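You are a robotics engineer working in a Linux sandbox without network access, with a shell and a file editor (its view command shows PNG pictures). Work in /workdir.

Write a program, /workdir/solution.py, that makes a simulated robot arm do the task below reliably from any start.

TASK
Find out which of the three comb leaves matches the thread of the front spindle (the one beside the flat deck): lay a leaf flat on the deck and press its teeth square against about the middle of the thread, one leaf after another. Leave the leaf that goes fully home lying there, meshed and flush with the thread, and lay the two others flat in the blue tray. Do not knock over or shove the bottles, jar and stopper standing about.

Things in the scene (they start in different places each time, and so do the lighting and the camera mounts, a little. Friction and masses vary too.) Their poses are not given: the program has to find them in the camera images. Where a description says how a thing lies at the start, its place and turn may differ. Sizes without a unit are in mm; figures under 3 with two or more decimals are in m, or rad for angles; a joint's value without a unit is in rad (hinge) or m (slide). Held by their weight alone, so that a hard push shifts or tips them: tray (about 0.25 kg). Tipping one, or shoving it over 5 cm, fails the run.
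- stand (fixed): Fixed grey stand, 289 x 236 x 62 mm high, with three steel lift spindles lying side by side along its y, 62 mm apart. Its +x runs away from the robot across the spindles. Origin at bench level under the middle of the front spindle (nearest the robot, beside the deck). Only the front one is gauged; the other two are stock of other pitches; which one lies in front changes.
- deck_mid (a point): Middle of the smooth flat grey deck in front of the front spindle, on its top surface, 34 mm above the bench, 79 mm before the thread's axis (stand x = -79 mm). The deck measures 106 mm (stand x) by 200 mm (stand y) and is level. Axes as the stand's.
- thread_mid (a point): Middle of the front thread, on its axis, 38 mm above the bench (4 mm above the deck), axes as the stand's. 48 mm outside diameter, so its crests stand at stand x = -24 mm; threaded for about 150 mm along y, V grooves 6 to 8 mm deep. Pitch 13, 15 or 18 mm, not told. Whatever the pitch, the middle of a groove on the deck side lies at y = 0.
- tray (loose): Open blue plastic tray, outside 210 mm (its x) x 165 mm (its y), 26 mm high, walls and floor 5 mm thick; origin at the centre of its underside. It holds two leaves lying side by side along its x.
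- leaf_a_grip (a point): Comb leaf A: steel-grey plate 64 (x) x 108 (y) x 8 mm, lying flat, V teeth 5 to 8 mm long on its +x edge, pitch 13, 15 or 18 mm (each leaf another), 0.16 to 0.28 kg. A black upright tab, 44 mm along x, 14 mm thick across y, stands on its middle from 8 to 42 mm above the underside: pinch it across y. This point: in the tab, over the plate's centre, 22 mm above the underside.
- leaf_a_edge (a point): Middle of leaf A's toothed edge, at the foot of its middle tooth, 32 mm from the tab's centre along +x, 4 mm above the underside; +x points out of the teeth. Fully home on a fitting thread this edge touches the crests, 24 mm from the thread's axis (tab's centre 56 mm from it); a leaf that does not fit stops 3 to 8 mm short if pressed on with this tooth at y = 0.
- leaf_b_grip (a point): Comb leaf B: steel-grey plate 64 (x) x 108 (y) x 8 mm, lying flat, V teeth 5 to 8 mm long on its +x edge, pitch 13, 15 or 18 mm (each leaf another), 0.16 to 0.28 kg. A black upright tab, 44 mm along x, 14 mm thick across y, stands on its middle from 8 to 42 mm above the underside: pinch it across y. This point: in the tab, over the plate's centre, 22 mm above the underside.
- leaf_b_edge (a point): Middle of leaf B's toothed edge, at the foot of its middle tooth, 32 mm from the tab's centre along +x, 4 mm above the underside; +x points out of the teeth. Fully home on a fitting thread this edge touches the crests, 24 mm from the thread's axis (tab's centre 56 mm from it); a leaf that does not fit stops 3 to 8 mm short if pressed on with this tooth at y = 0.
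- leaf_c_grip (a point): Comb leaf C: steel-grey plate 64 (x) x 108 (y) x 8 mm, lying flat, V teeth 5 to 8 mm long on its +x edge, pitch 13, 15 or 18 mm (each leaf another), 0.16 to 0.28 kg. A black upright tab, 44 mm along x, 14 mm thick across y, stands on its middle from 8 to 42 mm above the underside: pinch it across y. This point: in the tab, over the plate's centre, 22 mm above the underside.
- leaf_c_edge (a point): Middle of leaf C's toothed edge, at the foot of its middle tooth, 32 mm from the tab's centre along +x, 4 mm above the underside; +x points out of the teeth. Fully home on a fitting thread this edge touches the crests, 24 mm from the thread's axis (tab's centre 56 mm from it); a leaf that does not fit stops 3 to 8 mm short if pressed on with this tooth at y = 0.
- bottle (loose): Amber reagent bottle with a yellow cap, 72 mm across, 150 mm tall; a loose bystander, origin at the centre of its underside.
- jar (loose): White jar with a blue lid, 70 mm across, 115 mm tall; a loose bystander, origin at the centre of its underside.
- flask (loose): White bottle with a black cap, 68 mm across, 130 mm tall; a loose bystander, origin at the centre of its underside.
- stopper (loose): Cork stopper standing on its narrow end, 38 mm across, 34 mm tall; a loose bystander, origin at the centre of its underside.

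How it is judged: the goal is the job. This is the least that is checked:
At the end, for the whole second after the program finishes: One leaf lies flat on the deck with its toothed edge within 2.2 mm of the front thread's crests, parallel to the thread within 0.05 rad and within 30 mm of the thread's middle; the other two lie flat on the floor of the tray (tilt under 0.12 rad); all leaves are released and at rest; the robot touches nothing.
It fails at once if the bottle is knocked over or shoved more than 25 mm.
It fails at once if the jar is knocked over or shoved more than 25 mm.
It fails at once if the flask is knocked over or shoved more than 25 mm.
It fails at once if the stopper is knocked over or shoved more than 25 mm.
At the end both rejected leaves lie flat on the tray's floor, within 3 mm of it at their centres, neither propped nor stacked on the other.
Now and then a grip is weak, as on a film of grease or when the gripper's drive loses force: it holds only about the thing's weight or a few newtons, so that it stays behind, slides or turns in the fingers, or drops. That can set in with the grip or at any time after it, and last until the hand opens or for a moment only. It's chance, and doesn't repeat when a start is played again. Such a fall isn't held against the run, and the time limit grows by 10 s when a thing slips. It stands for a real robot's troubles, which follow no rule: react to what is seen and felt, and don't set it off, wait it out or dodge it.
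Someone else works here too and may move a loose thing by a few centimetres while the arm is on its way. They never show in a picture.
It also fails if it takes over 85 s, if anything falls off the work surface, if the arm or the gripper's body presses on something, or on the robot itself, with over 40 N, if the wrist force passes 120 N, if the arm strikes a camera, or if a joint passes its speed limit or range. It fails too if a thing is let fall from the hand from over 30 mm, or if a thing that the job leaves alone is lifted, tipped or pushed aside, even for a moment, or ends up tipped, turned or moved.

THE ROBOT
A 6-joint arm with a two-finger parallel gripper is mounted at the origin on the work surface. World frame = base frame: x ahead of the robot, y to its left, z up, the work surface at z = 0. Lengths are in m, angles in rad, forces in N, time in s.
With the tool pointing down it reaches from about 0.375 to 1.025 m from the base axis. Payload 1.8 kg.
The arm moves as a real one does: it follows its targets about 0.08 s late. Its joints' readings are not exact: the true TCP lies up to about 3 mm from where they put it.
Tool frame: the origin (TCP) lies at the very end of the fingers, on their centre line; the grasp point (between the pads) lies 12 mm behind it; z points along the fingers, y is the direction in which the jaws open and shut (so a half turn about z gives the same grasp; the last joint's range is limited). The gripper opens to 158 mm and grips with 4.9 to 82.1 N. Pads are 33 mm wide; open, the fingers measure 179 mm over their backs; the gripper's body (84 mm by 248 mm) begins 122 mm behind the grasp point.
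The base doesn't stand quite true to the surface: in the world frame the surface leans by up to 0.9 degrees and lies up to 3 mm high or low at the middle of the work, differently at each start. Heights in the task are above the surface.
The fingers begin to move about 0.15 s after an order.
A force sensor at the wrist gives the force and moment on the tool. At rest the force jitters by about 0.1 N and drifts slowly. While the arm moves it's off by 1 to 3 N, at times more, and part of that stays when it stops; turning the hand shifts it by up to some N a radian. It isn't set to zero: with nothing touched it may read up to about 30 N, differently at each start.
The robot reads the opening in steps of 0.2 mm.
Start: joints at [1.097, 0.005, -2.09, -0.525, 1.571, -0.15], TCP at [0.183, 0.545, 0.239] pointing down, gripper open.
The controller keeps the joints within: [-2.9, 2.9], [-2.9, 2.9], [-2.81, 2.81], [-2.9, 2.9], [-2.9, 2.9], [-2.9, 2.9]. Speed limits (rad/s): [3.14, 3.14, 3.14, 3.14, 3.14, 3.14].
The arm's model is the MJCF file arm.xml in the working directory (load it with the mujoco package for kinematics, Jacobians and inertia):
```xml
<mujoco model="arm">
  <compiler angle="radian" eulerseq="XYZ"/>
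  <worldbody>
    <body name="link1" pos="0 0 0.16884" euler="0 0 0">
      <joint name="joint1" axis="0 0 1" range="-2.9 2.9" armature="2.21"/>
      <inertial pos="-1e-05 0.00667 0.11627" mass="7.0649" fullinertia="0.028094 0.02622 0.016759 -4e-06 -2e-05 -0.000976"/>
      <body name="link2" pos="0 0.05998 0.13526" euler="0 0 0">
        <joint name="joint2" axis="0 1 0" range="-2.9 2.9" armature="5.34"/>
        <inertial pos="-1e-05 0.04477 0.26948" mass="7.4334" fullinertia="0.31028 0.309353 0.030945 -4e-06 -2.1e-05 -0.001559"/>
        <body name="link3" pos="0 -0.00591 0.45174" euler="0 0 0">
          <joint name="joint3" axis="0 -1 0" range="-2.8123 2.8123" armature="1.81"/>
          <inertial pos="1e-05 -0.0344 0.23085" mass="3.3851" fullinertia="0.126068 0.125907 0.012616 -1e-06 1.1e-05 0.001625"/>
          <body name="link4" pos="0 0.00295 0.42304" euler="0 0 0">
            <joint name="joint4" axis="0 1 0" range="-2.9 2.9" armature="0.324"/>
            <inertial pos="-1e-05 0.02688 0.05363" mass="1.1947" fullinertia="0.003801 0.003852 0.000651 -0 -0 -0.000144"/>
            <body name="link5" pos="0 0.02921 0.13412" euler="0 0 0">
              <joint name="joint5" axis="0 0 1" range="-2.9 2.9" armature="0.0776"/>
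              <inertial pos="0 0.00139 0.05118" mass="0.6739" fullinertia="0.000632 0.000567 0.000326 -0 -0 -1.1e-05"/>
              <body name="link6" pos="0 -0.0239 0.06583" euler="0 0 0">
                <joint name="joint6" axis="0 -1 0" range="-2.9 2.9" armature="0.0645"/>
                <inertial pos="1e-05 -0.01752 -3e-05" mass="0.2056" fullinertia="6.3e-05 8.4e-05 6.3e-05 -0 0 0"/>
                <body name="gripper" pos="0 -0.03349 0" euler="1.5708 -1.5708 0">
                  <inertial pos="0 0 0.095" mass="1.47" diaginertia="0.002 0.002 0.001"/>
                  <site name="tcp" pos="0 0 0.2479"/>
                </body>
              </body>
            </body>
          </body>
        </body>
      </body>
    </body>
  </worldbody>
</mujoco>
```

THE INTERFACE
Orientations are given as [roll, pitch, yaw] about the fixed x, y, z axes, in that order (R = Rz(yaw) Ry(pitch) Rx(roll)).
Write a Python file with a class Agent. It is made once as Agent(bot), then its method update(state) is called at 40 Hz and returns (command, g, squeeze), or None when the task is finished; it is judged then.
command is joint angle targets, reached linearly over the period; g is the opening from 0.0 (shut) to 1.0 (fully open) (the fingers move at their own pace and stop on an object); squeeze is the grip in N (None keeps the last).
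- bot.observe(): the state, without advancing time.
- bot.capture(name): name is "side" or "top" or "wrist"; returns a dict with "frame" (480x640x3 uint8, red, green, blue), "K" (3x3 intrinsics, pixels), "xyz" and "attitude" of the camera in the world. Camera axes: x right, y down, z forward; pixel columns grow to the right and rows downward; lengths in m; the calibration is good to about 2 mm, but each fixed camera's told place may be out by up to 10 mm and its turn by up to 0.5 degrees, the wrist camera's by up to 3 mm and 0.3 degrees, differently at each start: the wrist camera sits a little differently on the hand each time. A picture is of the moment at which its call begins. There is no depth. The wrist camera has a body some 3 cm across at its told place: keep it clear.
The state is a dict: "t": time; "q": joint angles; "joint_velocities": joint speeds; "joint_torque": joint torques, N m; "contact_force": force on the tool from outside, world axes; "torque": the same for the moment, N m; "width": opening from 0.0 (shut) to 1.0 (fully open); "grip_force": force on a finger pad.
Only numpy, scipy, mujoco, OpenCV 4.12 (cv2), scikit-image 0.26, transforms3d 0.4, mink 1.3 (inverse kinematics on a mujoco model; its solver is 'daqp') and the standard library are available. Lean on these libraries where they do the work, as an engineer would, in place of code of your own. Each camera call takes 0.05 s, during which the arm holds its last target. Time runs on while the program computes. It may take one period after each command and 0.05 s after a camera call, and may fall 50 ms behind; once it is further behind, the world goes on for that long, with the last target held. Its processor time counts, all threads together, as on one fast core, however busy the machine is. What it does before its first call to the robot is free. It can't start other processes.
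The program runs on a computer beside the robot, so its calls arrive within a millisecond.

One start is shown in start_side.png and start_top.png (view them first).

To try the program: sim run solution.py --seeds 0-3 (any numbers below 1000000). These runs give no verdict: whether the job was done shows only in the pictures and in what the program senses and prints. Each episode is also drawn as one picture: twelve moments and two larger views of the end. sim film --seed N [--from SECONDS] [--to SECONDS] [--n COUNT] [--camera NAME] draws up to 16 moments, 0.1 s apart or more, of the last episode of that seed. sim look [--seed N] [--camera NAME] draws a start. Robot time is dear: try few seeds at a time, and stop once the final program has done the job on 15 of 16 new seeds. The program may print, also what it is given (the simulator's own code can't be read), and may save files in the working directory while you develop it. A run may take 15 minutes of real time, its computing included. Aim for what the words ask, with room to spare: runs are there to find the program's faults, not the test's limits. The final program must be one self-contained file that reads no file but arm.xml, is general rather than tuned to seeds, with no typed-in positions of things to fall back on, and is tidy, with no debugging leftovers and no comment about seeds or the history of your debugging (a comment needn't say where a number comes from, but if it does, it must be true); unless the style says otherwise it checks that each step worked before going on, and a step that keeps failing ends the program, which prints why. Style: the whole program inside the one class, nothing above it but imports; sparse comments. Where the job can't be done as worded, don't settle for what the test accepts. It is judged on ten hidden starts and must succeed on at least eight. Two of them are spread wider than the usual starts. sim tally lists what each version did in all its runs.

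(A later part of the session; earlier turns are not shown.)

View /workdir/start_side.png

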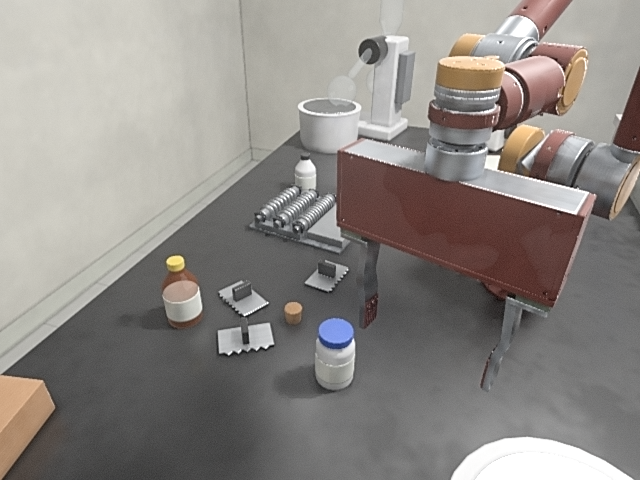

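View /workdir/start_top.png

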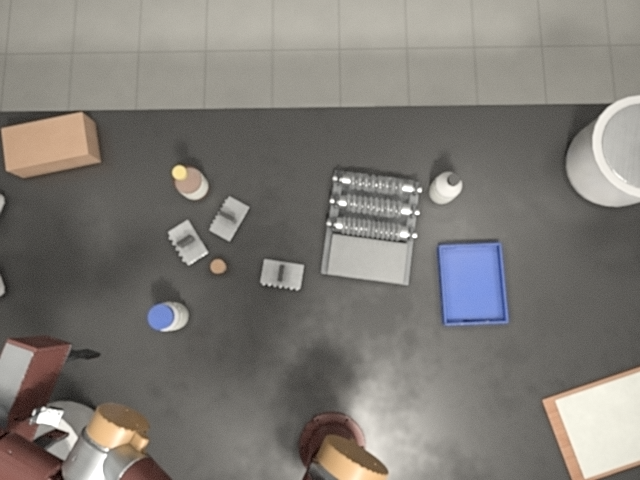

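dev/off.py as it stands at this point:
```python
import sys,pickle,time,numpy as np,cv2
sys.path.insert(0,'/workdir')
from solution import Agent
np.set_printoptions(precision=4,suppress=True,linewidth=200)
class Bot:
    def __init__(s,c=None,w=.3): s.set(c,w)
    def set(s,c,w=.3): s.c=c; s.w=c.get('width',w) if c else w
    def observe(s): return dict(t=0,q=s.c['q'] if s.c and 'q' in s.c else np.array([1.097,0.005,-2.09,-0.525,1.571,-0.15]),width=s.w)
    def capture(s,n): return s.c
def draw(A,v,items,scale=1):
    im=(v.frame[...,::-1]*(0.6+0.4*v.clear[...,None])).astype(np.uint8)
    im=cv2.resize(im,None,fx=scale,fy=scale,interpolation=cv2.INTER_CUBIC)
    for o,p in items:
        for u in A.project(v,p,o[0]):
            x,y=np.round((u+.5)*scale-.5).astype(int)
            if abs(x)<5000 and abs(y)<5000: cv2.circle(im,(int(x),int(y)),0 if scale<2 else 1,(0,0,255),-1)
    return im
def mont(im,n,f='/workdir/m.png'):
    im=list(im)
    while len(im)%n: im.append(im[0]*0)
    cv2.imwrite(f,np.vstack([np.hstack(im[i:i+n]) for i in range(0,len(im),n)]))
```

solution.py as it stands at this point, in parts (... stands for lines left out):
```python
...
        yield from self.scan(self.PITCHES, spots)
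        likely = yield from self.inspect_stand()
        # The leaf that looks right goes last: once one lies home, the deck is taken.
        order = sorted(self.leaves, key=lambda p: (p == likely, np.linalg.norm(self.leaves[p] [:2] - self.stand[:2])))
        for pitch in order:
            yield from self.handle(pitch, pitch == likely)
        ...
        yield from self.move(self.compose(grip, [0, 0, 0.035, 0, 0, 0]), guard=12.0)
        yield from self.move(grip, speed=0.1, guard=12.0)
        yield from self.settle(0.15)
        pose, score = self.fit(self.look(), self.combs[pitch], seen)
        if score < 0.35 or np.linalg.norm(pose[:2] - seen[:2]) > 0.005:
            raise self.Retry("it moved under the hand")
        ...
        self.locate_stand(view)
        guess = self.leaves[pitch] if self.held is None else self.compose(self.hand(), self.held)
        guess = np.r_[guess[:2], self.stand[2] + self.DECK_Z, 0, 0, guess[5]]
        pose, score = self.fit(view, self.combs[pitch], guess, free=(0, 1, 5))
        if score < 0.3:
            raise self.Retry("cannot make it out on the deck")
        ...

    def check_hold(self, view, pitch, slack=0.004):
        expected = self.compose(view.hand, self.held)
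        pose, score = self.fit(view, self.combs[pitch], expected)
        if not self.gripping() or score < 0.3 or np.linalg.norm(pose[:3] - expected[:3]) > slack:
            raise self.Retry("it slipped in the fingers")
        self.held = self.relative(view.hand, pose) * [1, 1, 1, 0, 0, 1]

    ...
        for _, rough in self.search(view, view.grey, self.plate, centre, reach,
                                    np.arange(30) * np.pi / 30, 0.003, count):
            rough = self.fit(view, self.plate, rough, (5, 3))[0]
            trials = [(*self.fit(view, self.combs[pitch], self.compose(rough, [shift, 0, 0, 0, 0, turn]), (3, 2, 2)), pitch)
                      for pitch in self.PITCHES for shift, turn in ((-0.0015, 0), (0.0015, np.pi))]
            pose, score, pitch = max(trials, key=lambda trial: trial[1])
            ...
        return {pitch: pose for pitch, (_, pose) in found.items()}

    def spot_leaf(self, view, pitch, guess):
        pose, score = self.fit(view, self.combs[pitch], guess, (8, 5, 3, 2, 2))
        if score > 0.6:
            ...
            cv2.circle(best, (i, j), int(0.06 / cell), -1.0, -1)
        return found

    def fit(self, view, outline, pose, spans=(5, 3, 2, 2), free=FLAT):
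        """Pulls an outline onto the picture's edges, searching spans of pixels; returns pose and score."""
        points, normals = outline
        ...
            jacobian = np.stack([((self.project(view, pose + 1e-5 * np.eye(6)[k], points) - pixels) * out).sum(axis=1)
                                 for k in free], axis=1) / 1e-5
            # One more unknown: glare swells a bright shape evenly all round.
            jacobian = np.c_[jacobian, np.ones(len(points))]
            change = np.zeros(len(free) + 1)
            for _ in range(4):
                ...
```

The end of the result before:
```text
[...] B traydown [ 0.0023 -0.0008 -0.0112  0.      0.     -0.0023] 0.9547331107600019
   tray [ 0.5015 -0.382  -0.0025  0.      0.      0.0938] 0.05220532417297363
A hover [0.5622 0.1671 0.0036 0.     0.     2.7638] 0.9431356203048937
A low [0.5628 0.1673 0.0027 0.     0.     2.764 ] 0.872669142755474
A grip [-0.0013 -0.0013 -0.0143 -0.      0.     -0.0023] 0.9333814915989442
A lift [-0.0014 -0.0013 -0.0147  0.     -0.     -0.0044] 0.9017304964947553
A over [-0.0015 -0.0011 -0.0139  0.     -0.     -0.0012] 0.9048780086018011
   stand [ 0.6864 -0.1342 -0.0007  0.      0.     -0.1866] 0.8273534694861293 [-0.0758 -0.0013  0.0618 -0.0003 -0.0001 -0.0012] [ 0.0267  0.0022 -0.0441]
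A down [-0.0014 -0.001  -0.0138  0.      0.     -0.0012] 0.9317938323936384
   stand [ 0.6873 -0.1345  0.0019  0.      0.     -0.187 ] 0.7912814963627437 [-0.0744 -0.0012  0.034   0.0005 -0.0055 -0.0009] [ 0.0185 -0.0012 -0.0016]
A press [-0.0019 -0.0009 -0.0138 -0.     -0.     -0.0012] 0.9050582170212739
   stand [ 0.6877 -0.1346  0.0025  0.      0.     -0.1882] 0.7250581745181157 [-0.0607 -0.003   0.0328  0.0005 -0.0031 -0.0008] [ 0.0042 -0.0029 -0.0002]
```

```bash
cd /workdir; python - <<'E'
s=open('solution.py').read()
s=s.replace("def fit(self, view, outline, pose, spans=(5, 3, 2, 2), free=FLAT):","""def fit_leaf(self, view, pitch, pose, spans=(5, 3, 2, 2), free=FLAT):
        return self.fit(view, self.combs[pitch], pose, spans, free, swell=True)

    def fit(self, view, outline, pose, spans, free=FLAT, swell=False):""")
s=s.replace("np.c_[jacobian, np.ones(len(points))]","np.c_[jacobian, np.full(len(points), float(swell))]")
s=s.replace("self.fit(self.look(), self.combs[pitch], seen)","self.fit_leaf(self.look(), pitch, seen)")
s=s.replace("self.fit(view, self.combs[pitch], guess","self.fit_leaf(view, pitch, guess").replace("self.fit(view, self.combs[pitch], expected","self.fit_leaf(view, pitch, expected").replace("self.fit(view, self.combs[pitch], self.compose","self.fit_leaf(view, pitch, self.compose")
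s=s.replace('''        if not self.gripping() or score < 0.3 or np.linalg.norm(pose[:3] - expected[:3]) > slack:
''','''        shift = self.relative(expected, pose)
        if not self.gripping() or score < 0.45 or np.linalg.norm(shift[:3] * [1, 1, 0.7]) > slack:
''').replace("self.leaves[p] [:2]","self.leaves[p][:2]")
open('solution.py','w').write(s)
E
cat > dev/tail.py <<'E'

import pickle, time, os, sys
_A=Agent
class Agent(_A):
    def __init__(s,bot):
        s.shots=[]; s.log=[]
        cap=bot.capture
        class B:
            def observe(_): return bot.observe()
            def capture(_,n):
                st=bot.observe(); c=dict(cap(n)); f=sys._getframe(2)
                c.update(q=st['q'],width=st['width'],t=st['t'],cam=n,who=f.f_code.co_name,held=s.held,stand=s.stand,tray=s.tray,leaves=dict(s.leaves)); s.shots.append(c); return c
        super().__init__(B())
    def check_hold(s,view,pitch,*a):
        h=s.held.copy(); e=s.compose(view.hand,h); 
        try: super().check_hold(view,pitch,*a)
        except s.Retry:
            p,sc=s.fit_leaf(view,pitch,e); s.say(f'  hold fail {np.round(s.relative(e,p)*1e3,1)} {sc:.2f} w {s.state["width"]*158:.1f} f {s.state["grip_force"]:.0f}'); raise
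    def update(s,st):
        try: r=super().update(st)
        except Exception:
            import traceback; traceback.print_exc(); r=None
        s.log.append(np.r_[st['t'],s.target,s.hand(),st['contact_force'],st['torque'],st['width'],st['grip_force'],st['q']])
        if r is None or (st['t']>83 and len(s.log)%40==0):
            if r is None:
                s.bot.capture('top')
            k=int(abs(s.shots[0]['xyz'][1])*1e7)
            pickle.dump((s.shots,np.array(s.log)),open(f'data/run_{k}.pkl','wb')); print('saved',k,'by',list(s.bystanders))
        return r
E
cat > dev/go.sh <<'E'
cd /workdir; cat solution.py dev/tail.py $2 > dev/dbg.py; sim run dev/dbg.py --seeds $1
E
bash dev/go.sh 0-1
```

```text
seed 0: ran (49.03 s, 0.17 s of it while the program computed)
  peaks (forces smoothed over 0.04 s; joint_speed as a share of its limit): {'wrist_N': 12.15, 'joint_speed': 0.73}
  printed:
      3.4 s  the thread looks like 15 mm
     13.1 s  13 mm leaf pressed: 4.3 mm short, -0.8 mm along, -0.003 rad
     19.1 s  13 mm leaf in the tray at 46, -0, 2 mm, 0.00 rad
     29.5 s  18 mm leaf pressed: 6.5 mm short, -0.4 mm along, -0.005 rad
     35.7 s  18 mm leaf in the tray at -50, -1, 3 mm, 0.00 rad
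     46.2 s  15 mm leaf pressed: 1.1 mm short, -0.2 mm along, -0.001 rad
     47.6 s  15 mm leaf let go: 0.2 mm short, -0.1 mm along, -0.003 rad
     47.6 s  done: the 15 mm leaf matches the thread
    saved 59855 by ['bottle', 'jar', 'stopper', 'flask']
seed 1: ran (69.65 s, 0.28 s of it while the program computed)
  peaks (forces smoothed over 0.04 s; joint_speed as a share of its limit): {'wrist_N': 11.87, 'joint_speed': 0.73}
  printed:
      3.8 s  the thread looks like 13 mm
     16.3 s  18 mm leaf pressed: 6.1 mm short, 0.0 mm along, 0.001 rad
     17.6 s    hold fail [-5.8  0.1 -4.  -0.   0.   0.8] 0.87 w 13.8 f 60
     17.6 s  18 mm leaf: it slipped in the fingers
     34.1 s  18 mm leaf in the tray at 47, -1, -1 mm, 0.00 rad
     45.8 s  15 mm leaf pressed: 5.1 mm short, -0.7 mm along, -0.006 rad
     53.7 s  15 mm leaf in the tray at -50, -1, 1 mm, 0.00 rad
     66.7 s  13 mm leaf pressed: 0.5 mm short, 0.6 mm along, -0.004 rad
     68.0 s  13 mm leaf let go: -0.2 mm short, 0.8 mm along, 0.004 rad
     68.3 s  done: the 13 mm leaf matches the thread
    saved 290082 by ['jar', 'stopper', 'flask']
seed 0 drawn, picture: /workdir/pics/film_6_0.png
seed 1 drawn, picture: /workdir/pics/film_6_1.png
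2 run
```

View /workdir/pics/film_6_1.png

```bash
cd /workdir; cat > dev/show.py <<'E'
from off import *
def load(k): return pickle.load(open(f'/workdir/data/run_{k}.pkl','rb'))
def trace(L,a,b,k=2):
    np.set_printoptions(precision=1,suppress=True,linewidth=200)
    for r in L[(L[:,0]>a)&(L[:,0]<b)][::k]: print('%.2f'%r[0],r[1:4]*1e3,(r[7:10]-r[1:4])*1e3,'yaw %.3f'%r[12],r[13:16],r[16:19],'%.1f %.1f'%(r[19]*158,r[20]))
def pics(S,a,b,n=3):
    ims=[]
    for c in S:
        if a<=c['t']<=b:
            im=c['frame'][...,::-1].copy(); cv2.putText(im,'%.1f %s'%(c['t'],c['who']),(5,470),0,.7,(0,255,255),2); ims.append(im)
    mont(ims,n)
if __name__=='__main__':
    S,L=load(sys.argv[1]); a,b=map(float,sys.argv[2:4])
    if len(sys.argv)>4: trace(L,a,b,int(sys.argv[4]))
    try: pics(S,a,b)
    except Exception: pass
E
python dev/show.py 290082 12.5 23 4; python dev/show.py 59855 43.5 47.6 3; python dev/show.py 290082 12 24
```

View /workdir/m.png

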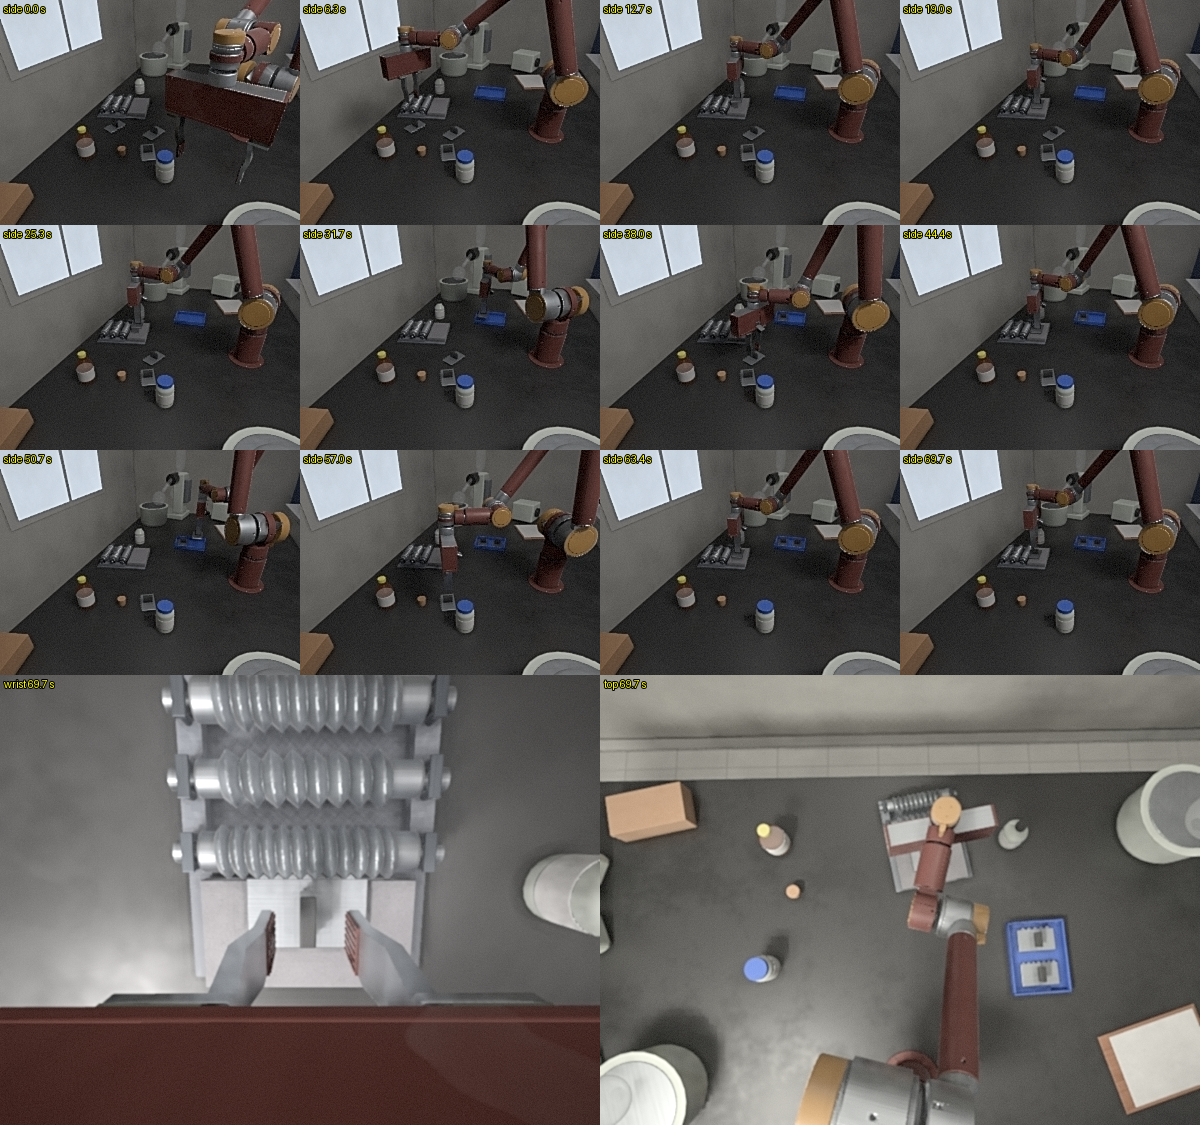

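```text
12.52 [626.  -75.3  88.8] [ 2.2 -0.7  2.8] yaw 0.182 [ 1.1 -4.1 -3.7] [-0.1 -0.1 -0.1] 13.8 60.0
12.62 [626.  -75.3  88.6] [ 0.8 -0.6  1.7] yaw 0.181 [-0.1 -4.3 -6.1] [-0.1  0.1 -0.1] 13.8 60.0
12.77 [626.2 -75.2  82.4] [ 1.2 -0.8  8. ] yaw 0.181 [-0.8 -4.8 -4.1] [-0.1  0.2 -0. ] 13.8 60.0
12.87 [626.7 -75.2  71.1] [ 1.9 -0.9 13.4] yaw 0.182 [ 1.  -4.3 -3.9] [-0.1  0.  -0.1] 13.8 60.0
12.97 [627.1 -75.1  60.7] [-0.1 -0.8 10.2] yaw 0.182 [ 0.4 -4.4 -5. ] [-0.1  0.1 -0.1] 13.8 60.0
13.07 [627.3 -75.1  56.4] [-2.2 -0.2  1.5] yaw 0.185 [ 0.  -4.1 -7.1] [-0.1  0.1 -0.1] 13.8 60.0
13.17 [627.3 -75.1  56.4] [-2.3 -0.4 -2.9] yaw 0.186 [-0.3 -4.2 -6.9] [-0.1  0.1 -0.1] 13.8 60.0
13.27 [627.3 -75.1  56.4] [ 0.1 -0.7 -0.8] yaw 0.187 [ 1.7 -3.8 -4.1] [-0.1 -0.1 -0.1] 13.8 60.0
13.42 [626.9 -75.2  55.5] [-0.4 -0.3 -0.7] yaw 0.187 [ 0.1 -4.2 -5.8] [-0.1  0.1 -0.1] 13.8 60.0
13.52 [626.2 -75.3  53.7] [ 1.  -0.7  1.6] yaw 0.187 [ 0.6 -4.4 -5.2] [-0.1  0.  -0. ] 13.8 60.0
13.62 [626.2 -75.3  53.7] [ 0.5 -0.3  1.3] yaw 0.186 [ 0.  -4.1 -5.7] [-0.1  0.1 -0.1] 13.8 60.0
13.72 [626.2 -75.3  52.2] [ 0.7 -0.7  2.9] yaw 0.185 [-0.5 -4.8 -5.4] [-0.1  0.1 -0.1] 13.8 60.0
13.82 [626.2 -75.3  50.7] [ 1.  -0.4  3. ] yaw 0.185 [ 0.9 -4.4 -5.7] [-0.1  0.  -0.1] 13.8 60.0
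13.92 [626.2 -75.3  49.2] [-0.  -0.4  1.8] yaw 0.184 [-0.1 -4.3 -5.7] [-0.1  0.1 -0.1] 13.8 60.0
14.02 [626.2 -75.3  47.7] [ 0.2 -0.2  1.7] yaw 0.184 [-0.  -4.  -3.9] [ 0.   0.2 -0.1] 13.8 60.0
14.12 [626.9 -75.2  48. ] [ 0.6 -0.6  0.8] yaw 0.184 [-0.8 -3.9  1. ] [ 0.1  0.4 -0.1] 13.8 60.0
14.22 [628.2 -74.9  48.4] [-0.5 -0.9  0.4] yaw 0.183 [ 0.5 -4.3 -1.3] [-0.   0.1 -0.1] 13.8 60.0
14.32 [629.6 -74.6  48.9] [-1.6 -1.3 -0.1] yaw 0.182 [-1.5 -4.1  1.5] [ 0.1  0.5 -0. ] 13.8 60.0
14.42 [631.  -74.4  49.3] [-1.9 -1.4 -0.5] yaw 0.182 [-0.8 -4.8 -1.3] [-0.1  0.2 -0. ] 13.8 60.0
14.52 [632.3 -74.1  49.5] [-2.1 -1.  -0.7] yaw 0.183 [-0.6 -4.4 -2.2] [-0.1  0.1 -0.1] 13.8 60.0
14.62 [633.7 -73.9  49.6] [-2.1 -0.6 -0.8] yaw 0.183 [-0.2 -4.3 -3.1] [-0.1  0.1 -0.1] 13.8 60.0
14.72 [635.1 -73.6  49.6] [-2.1 -0.3 -0.8] yaw 0.184 [-0.1 -4.5 -3.6] [-0.2  0.1 -0.1] 13.8 60.0
14.82 [636.5 -73.4  49.5] [-2.  -0.1 -0.7] yaw 0.184 [-0.  -4.6 -4.4] [-0.1  0.1 -0.1] 13.8 60.0
14.92 [637.9 -73.1  49.4] [-1.9 -0.1 -0.6] yaw 0.184 [-0.1 -4.1 -4.8] [-0.1  0.  -0.1] 13.8 60.0
15.02 [639.1 -72.9  49.4] [-2.  -0.4 -0.6] yaw 0.184 [-3.9 -4.9 -0.4] [-0.1  1.2 -0.1] 13.8 60.0
15.12 [639.7 -72.7  50. ] [-2.  -0.6 -1.2] yaw 0.184 [-6.4 -4.5  1.1] [-0.1  1.8 -0.1] 13.8 60.0
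15.22 [640.3 -72.5  50.4] [-2.4 -0.7 -1.6] yaw 0.184 [-6.7 -4.9  0.2] [-0.2  1.8 -0.1] 13.8 60.0
15.32 [640.7 -72.3  50.9] [-2.8 -0.9 -2. ] yaw 0.184 [-7.1 -5.   0.3] [-0.2  2.  -0.1] 13.8 60.0
15.42 [641.  -72.2  51.4] [-3.1 -0.9 -2.5] yaw 0.184 [-7.4 -5.6  0.4] [-0.3  2.1 -0.1] 13.8 60.0
15.52 [641.5 -72.1  51.8] [-3.5 -1.  -2.8] yaw 0.183 [-7.  -5.5 -0.5] [-0.3  2.  -0.1] 13.8 60.0
15.62 [641.9 -72.1  52. ] [-3.7 -1.  -3. ] yaw 0.183 [-6.5 -5.8 -1.7] [-0.4  1.9 -0.1] 13.8 60.0
15.72 [642.5 -72.   52.1] [-4. -1. -3.] yaw 0.183 [-5.1 -5.8 -3.9] [-0.5  1.5 -0.1] 13.8 60.0
15.82 [643.5 -71.9  51.9] [-3.6 -0.8 -2. ] yaw 0.183 [-2.8 -5.6 -6.3] [-0.4  0.9 -0.1] 13.8 60.0
15.92 [644.1 -71.7  51.9] [-3.2 -0.8 -1.8] yaw 0.184 [-8.1 -4.8 -0.9] [-0.2  2.3 -0.1] 13.8 60.0
16.02 [644.1 -71.6  52.4] [-3.  -1.  -2.3] yaw 0.184 [-10.3  -5.1   1. ] [-0.2  2.9 -0. ] 13.8 60.0
16.12 [644.  -71.5  52.9] [-3.  -1.  -2.8] yaw 0.184 [-9.6 -5.4  0.6] [-0.3  2.7 -0. ] 13.8 60.0
16.22 [644.1 -71.4  53.4] [-3.1 -1.1 -3.3] yaw 0.184 [-9.  -5.9  0.7] [-0.3  2.5 -0.1] 13.8 60.0
16.37 [643.2 -71.6  54. ] [-2.2 -1.  -3.8] yaw 0.184 [-8.8 -5.8  0.6] [-0.4  2.4 -0.1] 13.8 60.0
16.47 [642.  -71.8  54.4] [-1.  -0.8 -4.2] yaw 0.183 [-8.5 -5.8  0.4] [-0.4  2.4 -0. ] 13.8 60.0
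16.57 [641.3 -72.   54.3] [-0.3 -0.5 -4. ] yaw 0.183 [-5.  -6.2 -6.4] [-0.6  1.4 -0.1] 13.8 60.0
16.67 [640.7 -72.2  54. ] [ 0.2 -0.3 -3.5] yaw 0.183 [-4.1 -6.3 -6. ] [-0.6  1.2 -0.1] 13.8 60.0
16.77 [637.7 -72.8  54.7] [ 3.1  0.4 -3.8] yaw 0.183 [-1.6 -6.8 -6.2] [-0.8  0.5 -0.1] 13.8 60.0
16.87 [630.2 -74.2  56.6] [ 8.1  4.7 -3.6] yaw 0.187 [ 2.  -3.9 -6.2] [ 0.  -0.2 -0.1] 13.8 60.0
16.97 [628.8 -74.4  58.4] [ 1.9  5.6 -2.7] yaw 0.189 [-1.5 -4.2 -4.3] [ 0.   0.3 -0.1] 13.8 60.0
17.07 [628.8 -74.4  68.9] [ -0.1   3.7 -10.7] yaw 0.187 [-0.6 -4.3 -8.3] [-0.1  0.1 -0.1] 13.8 60.0
17.17 [628.8 -74.4  84.4] [ -0.8   2.8 -15.8] yaw 0.186 [ 0.6 -4.3 -5.9] [-0.2  0.  -0.1] 13.8 60.0
17.27 [628.8 -74.4  96.8] [ -2.    2.8 -13.4] yaw 0.186 [-0.5 -4.9 -6.6] [-0.1  0.1 -0.1] 13.8 60.0
17.37 [628.8 -74.4 100. ] [ 0.7  2.  -1.6] yaw 0.186 [ 0.5 -5.  -3.9] [-0.1  0.1 -0.1] 13.8 60.0
17.47 [628.8 -74.4 100. ] [1.3 1.3 2.2] yaw 0.185 [ 1.2 -4.4 -3.7] [-0.1 -0.1 -0.1] 13.8 60.0
17.57 [628.8 -74.4 100. ] [-1.8  1.  -0.5] yaw 0.185 [-1.4 -4.4 -7. ] [-0.1  0.3 -0.1] 13.8 60.0
17.72 [628.8 -74.4 100. ] [-0.1  0.4  1. ] yaw 0.184 [ 0.7 -4.1 -5.8] [-0.1  0.  -0.1] 13.8 60.0
17.82 [628.8 -74.4  96. ] [-0.1  0.1  4.9] yaw 0.184 [-0.3 -4.2 -4.9] [-0.1  0.1 -0.1] 13.8 60.0
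17.92 [628.8 -74.4  92. ] [-0.5  0.1  5. ] yaw 0.184 [ 0.2 -4.2 -5.6] [-0.1  0.1 -0.1] 13.8 60.0
18.02 [628.8 -74.4  88. ] [ 0.9 -0.1  4.9] yaw 0.184 [-0.1 -4.2 -5.8] [-0.1  0.1 -0.1] 13.8 60.0
18.12 [628.8 -74.4  84. ] [ 2.9 -0.8  6.3] yaw 0.184 [ 1.4 -4.9 -4.4] [-0.1 -0.  -0.1] 13.8 60.0
18.22 [628.8 -74.4  80. ] [ 0.9 -0.1  4.4] yaw 0.184 [ 0.2 -4.4 -5.3] [-0.1  0.1 -0.1] 13.8 60.0
18.32 [628.8 -74.4  76. ] [ 0.3 -0.2  3.8] yaw 0.184 [ 0.3 -4.4 -5.7] [-0.1  0.1 -0.1] 13.8 60.0
18.42 [628.8 -74.4  72. ] [ 0.5 -0.2  4. ] yaw 0.184 [ 0.2 -4.5 -5.3] [-0.1  0.  -0.1] 13.8 60.0
18.52 [628.8 -74.4  68. ] [ 0.2 -0.2  3.8] yaw 0.184 [ 0.1 -4.3 -5.2] [-0.1  0.1 -0.1] 13.8 60.0
18.62 [628.8 -74.4  64. ] [ 0.1 -0.1  3.7] yaw 0.184 [ 0.5 -4.1 -5.5] [-0.1  0.  -0.1] 13.8 60.0
18.72 [628.8 -74.4  60. ] [ 0.1 -0.1  3.7] yaw 0.184 [ 0.3 -4.8 -5.4] [-0.1  0.1 -0.1] 13.8 60.0
18.82 [628.8 -74.4  56. ] [ 0.1 -0.1  3.7] yaw 0.184 [ 0.2 -4.6 -5.5] [-0.1  0.  -0.1] 13.8 60.0
18.92 [628.8 -74.4  52. ] [ 0.1 -0.1  3.7] yaw 0.184 [ 0.2 -4.8 -5.3] [-0.1  0.1 -0.1] 13.8 60.0
19.02 [628.8 -74.4  48. ] [ 0.1 -0.1  3.7] yaw 0.184 [ 0.2 -4.5 -5.5] [-0.1  0.1 -0.1] 13.8 60.0
19.12 [628.8 -74.4  49.4] [ 2.2 -0.5  0.5] yaw 0.184 [ 0.6 -5.   2.2] [ 0.  -0.1 -0. ] 13.8 60.0
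19.22 [628.8 -74.4  49.4] [ 1.9 -0.5  0.5] yaw 0.184 [-0.1 -5.  -0.2] [-0.   0.1 -0.1] 13.8 60.0
19.32 [628.8 -74.4  49.4] [ 0.4 -0.3 -0.8] yaw 0.184 [ 0.  -4.6 -4. ] [-0.1  0.1 -0. ] 32.3 0.0
19.42 [628.8 -74.4  52.8] [ 1.2 -0.3 -3.4] yaw 0.184 [ 0.8 -4.4 -2.6] [-0.1  0.  -0.1] 47.8 0.0
19.52 [628.8 -74.4  66. ] [ -3.    0.3 -17. ] yaw 0.184 [-0.3 -4.6 -5.8] [-0.1  0.1 -0.1] 49.7 0.0
19.62 [628.8 -74.4  83.4] [ -5.    1.3 -22.1] yaw 0.184 [-0.9 -4.1 -3.6] [-0.1  0.1 -0.1] 50.0 0.0
19.72 [628.8 -74.4  96.6] [ -3.6   0.8 -16.4] yaw 0.184 [-0.5 -4.7 -2.2] [-0.1  0.1 -0.1] 50.0 0.0
19.82 [628.8 -74.4 100.4] [-1.7  0.5 -5.1] yaw 0.184 [ 0.7 -4.6 -1.1] [-0.1  0.  -0.1] 50.0 0.0
19.97 [628.8 -74.4 109. ] [ -2.6   0.5 -10.6] yaw 0.184 [ 0.8 -4.2 -3.9] [-0.1 -0.  -0.1] 50.0 0.0
20.07 [628.8 -74.4 127.5] [ -5.5   1.3 -23.6] yaw 0.184 [-1.5 -4.5 -5.8] [-0.1  0.1 -0.1] 50.0 0.0
20.17 [628.8 -74.4 151.8] [ -3.1   0.6 -27. ] yaw 0.184 [ 0.4 -4.3 -3.1] [-0.1  0.  -0.1] 50.0 0.0
20.27 [628.8 -74.4 176.8] [ -2.2   0.6 -26.6] yaw 0.185 [ 1.3 -3.3 -3.5] [-0.1  0.1 -0.1] 50.0 0.0
20.37 [628.8 -74.4 197.1] [ -1.3   0.2 -20.7] yaw 0.185 [ 0.4 -5.  -1.9] [-0.1  0.1 -0.1] 50.0 0.0
20.47 [628.8 -74.4 208.5] [ -0.2   0.1 -10.6] yaw 0.185 [ 0.7 -4.6 -2.1] [-0.1  0.1 -0.1] 50.0 0.0
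20.57 [627.4 -74.3 210.5] [ 1.7 -0.3 -0.7] yaw 0.185 [ 0.2 -4.8 -1. ] [-0.1  0.  -0.1] 50.0 0.0
20.67 [616.7 -72.8 214.4] [10.  -1.4 -4. ] yaw 0.180 [ 1.1 -4.7 -4.6] [-0.1 -0.1 -0.1] 50.0 0.0
20.77 [597.3 -70.1 221.3] [19.1 -3.2 -6.9] yaw 0.148 [ 1.7 -5.1 -3.6] [-0.2 -0.1 -0.1] 50.0 0.0
20.87 [573.1 -66.8 230. ] [23.8 -3.5 -8.1] yaw 0.096 [ 0.5 -5.7 -3.7] [-0.1 -0.  -0.1] 50.0 0.0
20.97 [548.8 -63.6 238.7] [23.8 -3.3 -7.5] yaw 0.033 [ 0.  -4.7 -3.3] [-0.1  0.  -0.1] 50.0 0.0
21.07 [529.4 -61.  245.6] [19.4 -2.6 -4.8] yaw -0.030 [-0.9 -4.6 -2.4] [-0.1  0.2 -0.1] 50.0 0.0
21.17 [518.7 -59.6 249.5] [11.3 -1.4 -0.9] yaw -0.080 [-1.4 -4.1 -3.1] [-0.1  0.2 -0. ] 50.0 0.0
21.27 [517.3 -59.4 250. ] [ 2.6 -0.2  3. ] yaw -0.106 [-1.6 -3.7 -2.6] [-0.1  0.3 -0.1] 50.0 0.0
21.37 [517.3 -59.4 250. ] [ 1.  -0.3  2.6] yaw -0.113 [ 1.  -4.5 -3.1] [-0.1 -0.  -0.1] 50.0 0.0
21.47 [517.3 -59.4 250. ] [ 0.5 -0.   2.3] yaw -0.113 [ 0.2 -3.9 -2.8] [-0.   0.  -0.1] 50.0 0.0
21.73 [517.3 -59.4 250. ] [ 0.3 -0.2  1.3] yaw -0.114 [ 0.  -4.6 -2.6] [-0.1  0.  -0.1] 50.0 0.0
21.82 [522.6 -60.1 248. ] [-5.4  0.5  2.3] yaw -0.114 [-0.4 -4.4 -2.2] [-0.1  0.1 -0.1] 50.0 0.0
21.93 [537.8 -62.1 242.5] [-18.5   2.4   2.3] yaw -0.098 [-2.6 -4.  -3.3] [-0.   0.3 -0.1] 50.0 0.0
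22.02 [559.6 -65.1 234.5] [-26.5   1.1   2.9] yaw -0.060 [-1.7 -5.  -3.1] [-0.2  0.2 -0.1] 50.0 0.0
22.12 [583.8 -68.4 225.5] [-28.    0.3   4.2] yaw -0.001 [ 0.4 -4.1 -3.4] [-0.1  0.1 -0.1] 50.0 0.0
22.23 [605.7 -71.4 217.5] [-26.3  -0.6   2. ] yaw 0.064 [ 1.5 -4.6 -3.2] [-0.1 -0.  -0.1] 50.0 0.0
22.32 [620.8 -73.5 212. ] [-20.2  -1.9  -1.4] yaw 0.122 [ 1.6 -4.7 -3.8] [-0.1 -0.1 -0.1] 50.0 0.0
22.43 [626.2 -74.3 210. ] [-11.1  -3.4  -5.7] yaw 0.161 [ 2.2 -5.  -4. ] [-0.1 -0.1 -0.1] 50.0 0.0
22.52 [626.2 -74.3 204.2] [-5.1 -3.8 -1.2] yaw 0.177 [ 0.5 -5.2 -3.5] [-0.2 -0.  -0.1] 50.0 0.0
22.62 [626.2 -74.3 188. ] [ 1.4 -3.  16.9] yaw 0.182 [ 0.6 -4.1 -0.2] [-0.  -0.  -0.1] 50.0 0.0
22.73 [626.2 -74.3 164.8] [ 4.5 -3.1 27.8] yaw 0.184 [ 1.4 -5.5 -0. ] [-0.1  0.  -0.1] 50.0 0.0
22.82 [626.2 -74.3 139.7] [ 2.1 -2.1 26.8] yaw 0.184 [ 0.5 -4.2 -2.7] [-0.1  0.1 -0.1] 50.0 0.0
22.93 [626.2 -74.3 117.8] [ 1.6 -1.9 22.6] yaw 0.185 [ 0.7 -4.1 -2.9] [-0.1  0.  -0. ] 50.0 0.0
43.52 [ 616.5 -120.1   60.9] [ 0.1 -0.1  1.7] yaw -0.183 [ 2.   3.7 -8.8] [0. 0. 0.] 13.8 60.0
43.60 [ 616.5 -120.1   59.8] [ 0.8 -0.3  2.9] yaw -0.183 [ 2.6  3.6 -8.2] [ 0.  -0.1  0. ] 13.8 60.0
43.67 [ 616.5 -120.1   58.7] [ 0.9 -0.3  2.8] yaw -0.183 [ 2.9  3.7 -8.2] [ 0.1 -0.1 -0. ] 13.8 60.0
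43.75 [ 616.5 -120.1   57.6] [ 0.2 -0.2  1.9] yaw -0.184 [ 1.9  3.7 -8.7] [ 0. -0. -0.] 13.8 60.0
43.83 [ 616.5 -120.1   56.4] [-0.1  0.1  1.5] yaw -0.183 [ 2.8  4.  -8.8] [ 0.1 -0.  -0. ] 13.8 60.0
43.90 [ 616.5 -120.1   55.3] [-0.  -0.1  1.4] yaw -0.184 [ 2.5  3.6 -8.7] [ 0.  -0.1 -0. ] 13.8 60.0
43.98 [ 616.5 -120.1   54.2] [ 0.1 -0.1  1.5] yaw -0.184 [ 1.9  3.3 -6.9] [ 0.1  0.1 -0. ] 13.8 60.0
44.05 [ 617.6 -120.3   55.3] [ 0.2 -0.   0.3] yaw -0.184 [ 2.5  3.  -3.4] [0.2 0.2 0. ] 13.8 60.0
44.12 [ 618.6 -120.6   55.5] [-1.   0.2  0.1] yaw -0.185 [ 2.4  3.2 -4.4] [ 0.2  0.  -0. ] 13.8 60.0
44.20 [ 619.6 -120.8   55.9] [-1.8  0.4 -0.3] yaw -0.185 [ 0.8  3.7 -1.5] [0.4 0.5 0. ] 13.8 60.0
44.27 [ 620.6 -121.    56.1] [-1.7  0.4 -0.5] yaw -0.185 [ 2.5  4.  -5. ] [0.3 0.1 0. ] 13.8 60.0
44.35 [ 621.6 -121.2   56.2] [-2.   0.2 -0.6] yaw -0.185 [ 1.5  3.9 -5.9] [ 0.3  0.2 -0. ] 13.8 60.0
44.42 [ 622.7 -121.4   56.3] [-2.  -0.2 -0.7] yaw -0.186 [ 1.9  4.3 -6.2] [0.2 0.1 0. ] 13.8 60.0
44.50 [ 623.7 -121.6   56.3] [-2.1 -0.5 -0.6] yaw -0.186 [ 2.5  3.9 -6.9] [0.2 0.  0. ] 13.8 60.0
44.58 [ 624.7 -121.8   56.3] [-2.1 -0.7 -0.6] yaw -0.186 [ 2.3  4.  -7.3] [ 0.1 -0.   0. ] 13.8 60.0
44.65 [ 625.8 -122.    56.2] [-2.  -0.8 -0.5] yaw -0.186 [ 2.4  3.3 -7.6] [ 0.1 -0.  -0. ] 13.8 60.0
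44.73 [ 626.8 -122.2   56.1] [-2.  -1.  -0.4] yaw -0.187 [ 2.5  3.6 -8.2] [ 0.1 -0.  -0. ] 13.8 60.0
44.80 [ 627.8 -122.4   56. ] [-1.9 -1.2 -0.3] yaw -0.187 [ 2.2  3.7 -8. ] [ 0.1 -0.   0. ] 13.8 60.0
44.88 [ 628.9 -122.6   55.9] [-1.9 -1.4 -0.2] yaw -0.187 [ 2.5  3.6 -8. ] [ 0.1 -0.   0. ] 13.8 60.0
44.95 [ 629.9 -122.8   55.8] [-1.8 -1.5 -0.1] yaw -0.187 [ 2.7  3.9 -8.2] [ 0.1 -0.   0. ] 13.8 60.0
45.02 [ 630.9 -123.1   55.7] [-1.7 -1.6 -0. ] yaw -0.187 [ 2.6  3.4 -7.7] [ 0. -0. -0.] 13.8 60.0
45.10 [ 631.9 -123.3   55.7] [-1.5 -1.   0. ] yaw -0.186 [ 2.3  3.6 -7.8] [ 0.1  0.  -0. ] 13.8 60.0
45.17 [ 633.  -123.5   55.6] [-1.5 -0.5  0. ] yaw -0.186 [ 1.5  3.6 -6.7] [ 0.3  0.2 -0. ] 13.8 60.0
45.25 [ 633.8 -123.7   55.9] [-1.5  0.1 -0.3] yaw -0.186 [-2.2  5.3 -2.4] [ 0.7  1.2 -0.1] 13.8 60.0
45.33 [ 634.  -123.7   56.5] [-1.5  0.2 -1. ] yaw -0.186 [-6.8  6.1  1.6] [ 1.1  2.4 -0.2] 13.8 60.0
45.40 [ 634.1 -123.7   57.3] [-1.6  0.2 -1.7] yaw -0.186 [-6.4  5.5  1.3] [ 0.9  2.3 -0.2] 13.8 60.0
45.48 [ 634.2 -123.7   58. ] [-1.7  0.3 -2.4] yaw -0.186 [-6.2  5.3  1. ] [ 0.8  2.1 -0.2] 13.8 60.0
45.55 [ 634.4 -123.8   58.7] [-1.9  0.3 -3.1] yaw -0.187 [-5.7  5.2  0.9] [ 0.8  2.  -0.3] 13.8 60.0
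45.62 [ 634.6 -123.9   59.4] [-2.1  0.4 -3.8] yaw -0.187 [-5.4  5.1  1. ] [ 0.8  2.  -0.3] 13.8 60.0
45.70 [ 634.9 -123.9   60.1] [-2.3  0.4 -4.5] yaw -0.187 [-5.4  5.1  1.2] [ 0.8  1.9 -0.3] 13.8 60.0
45.77 [ 635.2 -124.    60.8] [-2.6  0.5 -5.1] yaw -0.187 [-3.7  4.7 -1.3] [ 0.7  1.5 -0.3] 13.8 60.0
45.85 [ 635.8 -124.1   61.1] [-3.2  0.7 -5.3] yaw -0.186 [-1.8  4.4 -4.2] [ 0.5  1.1 -0.2] 13.8 60.0
45.92 [ 636.4 -124.3   61.3] [-3.8  0.8 -5.5] yaw -0.186 [-2.9  4.8 -4.8] [ 0.5  1.3 -0.2] 13.8 60.0
46.00 [ 636.8 -124.3   61.5] [-4.2  0.9 -5.6] yaw -0.186 [-3.9  5.1 -4.7] [ 0.6  1.7 -0.2] 13.8 60.0
46.08 [ 637.1 -124.4   61.7] [-4.5  1.  -5.8] yaw -0.186 [-4.8  5.2 -4.4] [ 0.7  1.9 -0.3] 13.8 60.0
46.15 [ 637.4 -124.5   62. ] [-4.7  1.1 -6. ] yaw -0.186 [-5.3  5.4 -4.2] [ 0.7  2.1 -0.3] 13.8 60.0
46.23 [ 637.6 -124.5   62.2] [-4.9  1.1 -6.3] yaw -0.186 [-5.7  5.3 -4.1] [ 0.7  2.2 -0.3] 13.8 60.0
46.35 [ 636.8 -124.4   62.4] [-4.1  1.  -6.5] yaw -0.186 [-5.8  5.3 -4.3] [ 0.7  2.2 -0.3] 13.8 60.0
46.42 [ 636.2 -124.3   62.4] [-3.5  0.9 -6.3] yaw -0.186 [-2.7  5.3 -9.2] [ 0.5  1.5 -0.2] 13.8 60.0
46.50 [ 635.7 -124.2   62.2] [-3.   0.9 -5.7] yaw -0.186 [-3.4  5.1 -9.8] [ 0.5  1.6 -0.2] 13.8 60.0
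46.58 [ 635.3 -124.    61.9] [-2.5  0.7 -5.4] yaw -0.186 [-3.   5.3 -9.4] [ 0.5  1.6 -0.2] 13.8 60.0
46.65 [ 634.8 -123.9   61.7] [-2.   0.6 -5.1] yaw -0.186 [-3.1  5.1 -9.4] [ 0.5  1.6 -0.2] 13.8 60.0
46.73 [ 634.6 -123.9   61.6] [-2.   0.6 -4.9] yaw -0.186 [-1.7  5.  -9.7] [ 0.4  1.2 -0.2] 13.8 60.0
46.80 [ 634.6 -123.9   61.6] [-2.   0.6 -4.5] yaw -0.185 [-0.8  4.5 -9.5] [ 0.3  0.9 -0.2] 13.8 60.0
46.88 [ 634.6 -123.9   61.6] [-1.3  0.5 -3.3] yaw -0.185 [ 1.4  4.6 -7.8] [ 0.1  0.  -0. ] 16.0 0.0
46.95 [ 634.6 -123.9   61.6] [ 2.3 -0.7  0.7] yaw -0.185 [ 3.3  4.  -6. ] [ 0.  -0.1 -0. ] 32.3 0.0
47.02 [ 634.6 -123.9   63.1] [ 2.2 -0.7 -0.3] yaw -0.185 [ 2.7  3.6 -7. ] [ 0.1 -0.1  0. ] 46.1 0.0
47.10 [ 634.6 -123.9   70.3] [ 1.1 -0.3 -7.7] yaw -0.185 [ 2.3  4.2 -8.5] [ 0.1 -0.  -0. ] 49.3 0.0
47.17 [ 634.6 -123.9   80.9] [  0.5  -0.4 -13.3] yaw -0.185 [ 3.   3.1 -8.4] [-0.  -0.1  0. ] 49.9 0.0
47.25 [ 634.6 -123.9   90.8] [ -1.4   0.6 -14.1] yaw -0.185 [ 2.6  4.4 -7.8] [ 0.1  0.  -0. ] 50.0 0.0
47.33 [ 634.6 -123.9   96.2] [-1.6  0.7 -8.8] yaw -0.185 [ 2.5  4.2 -7.2] [ 0.1 -0.  -0. ] 50.0 0.0
47.40 [ 634.6 -123.9   96.6] [ 0.6 -0.1  0.3] yaw -0.185 [ 3.   3.9 -4.6] [ 0.  -0.1 -0. ] 50.0 0.0
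47.48 [ 634.6 -123.9   96.6] [ 1.4 -0.2  2.7] yaw -0.184 [ 3.2  3.7 -5.1] [ 0.  -0.1 -0. ] 50.0 0.0
47.55 [ 634.6 -123.9   96.6] [-1.2  0.2  0.1] yaw -0.185 [ 1.6  3.7 -8.9] [ 0.   0.1 -0. ] 50.0 0.0
```

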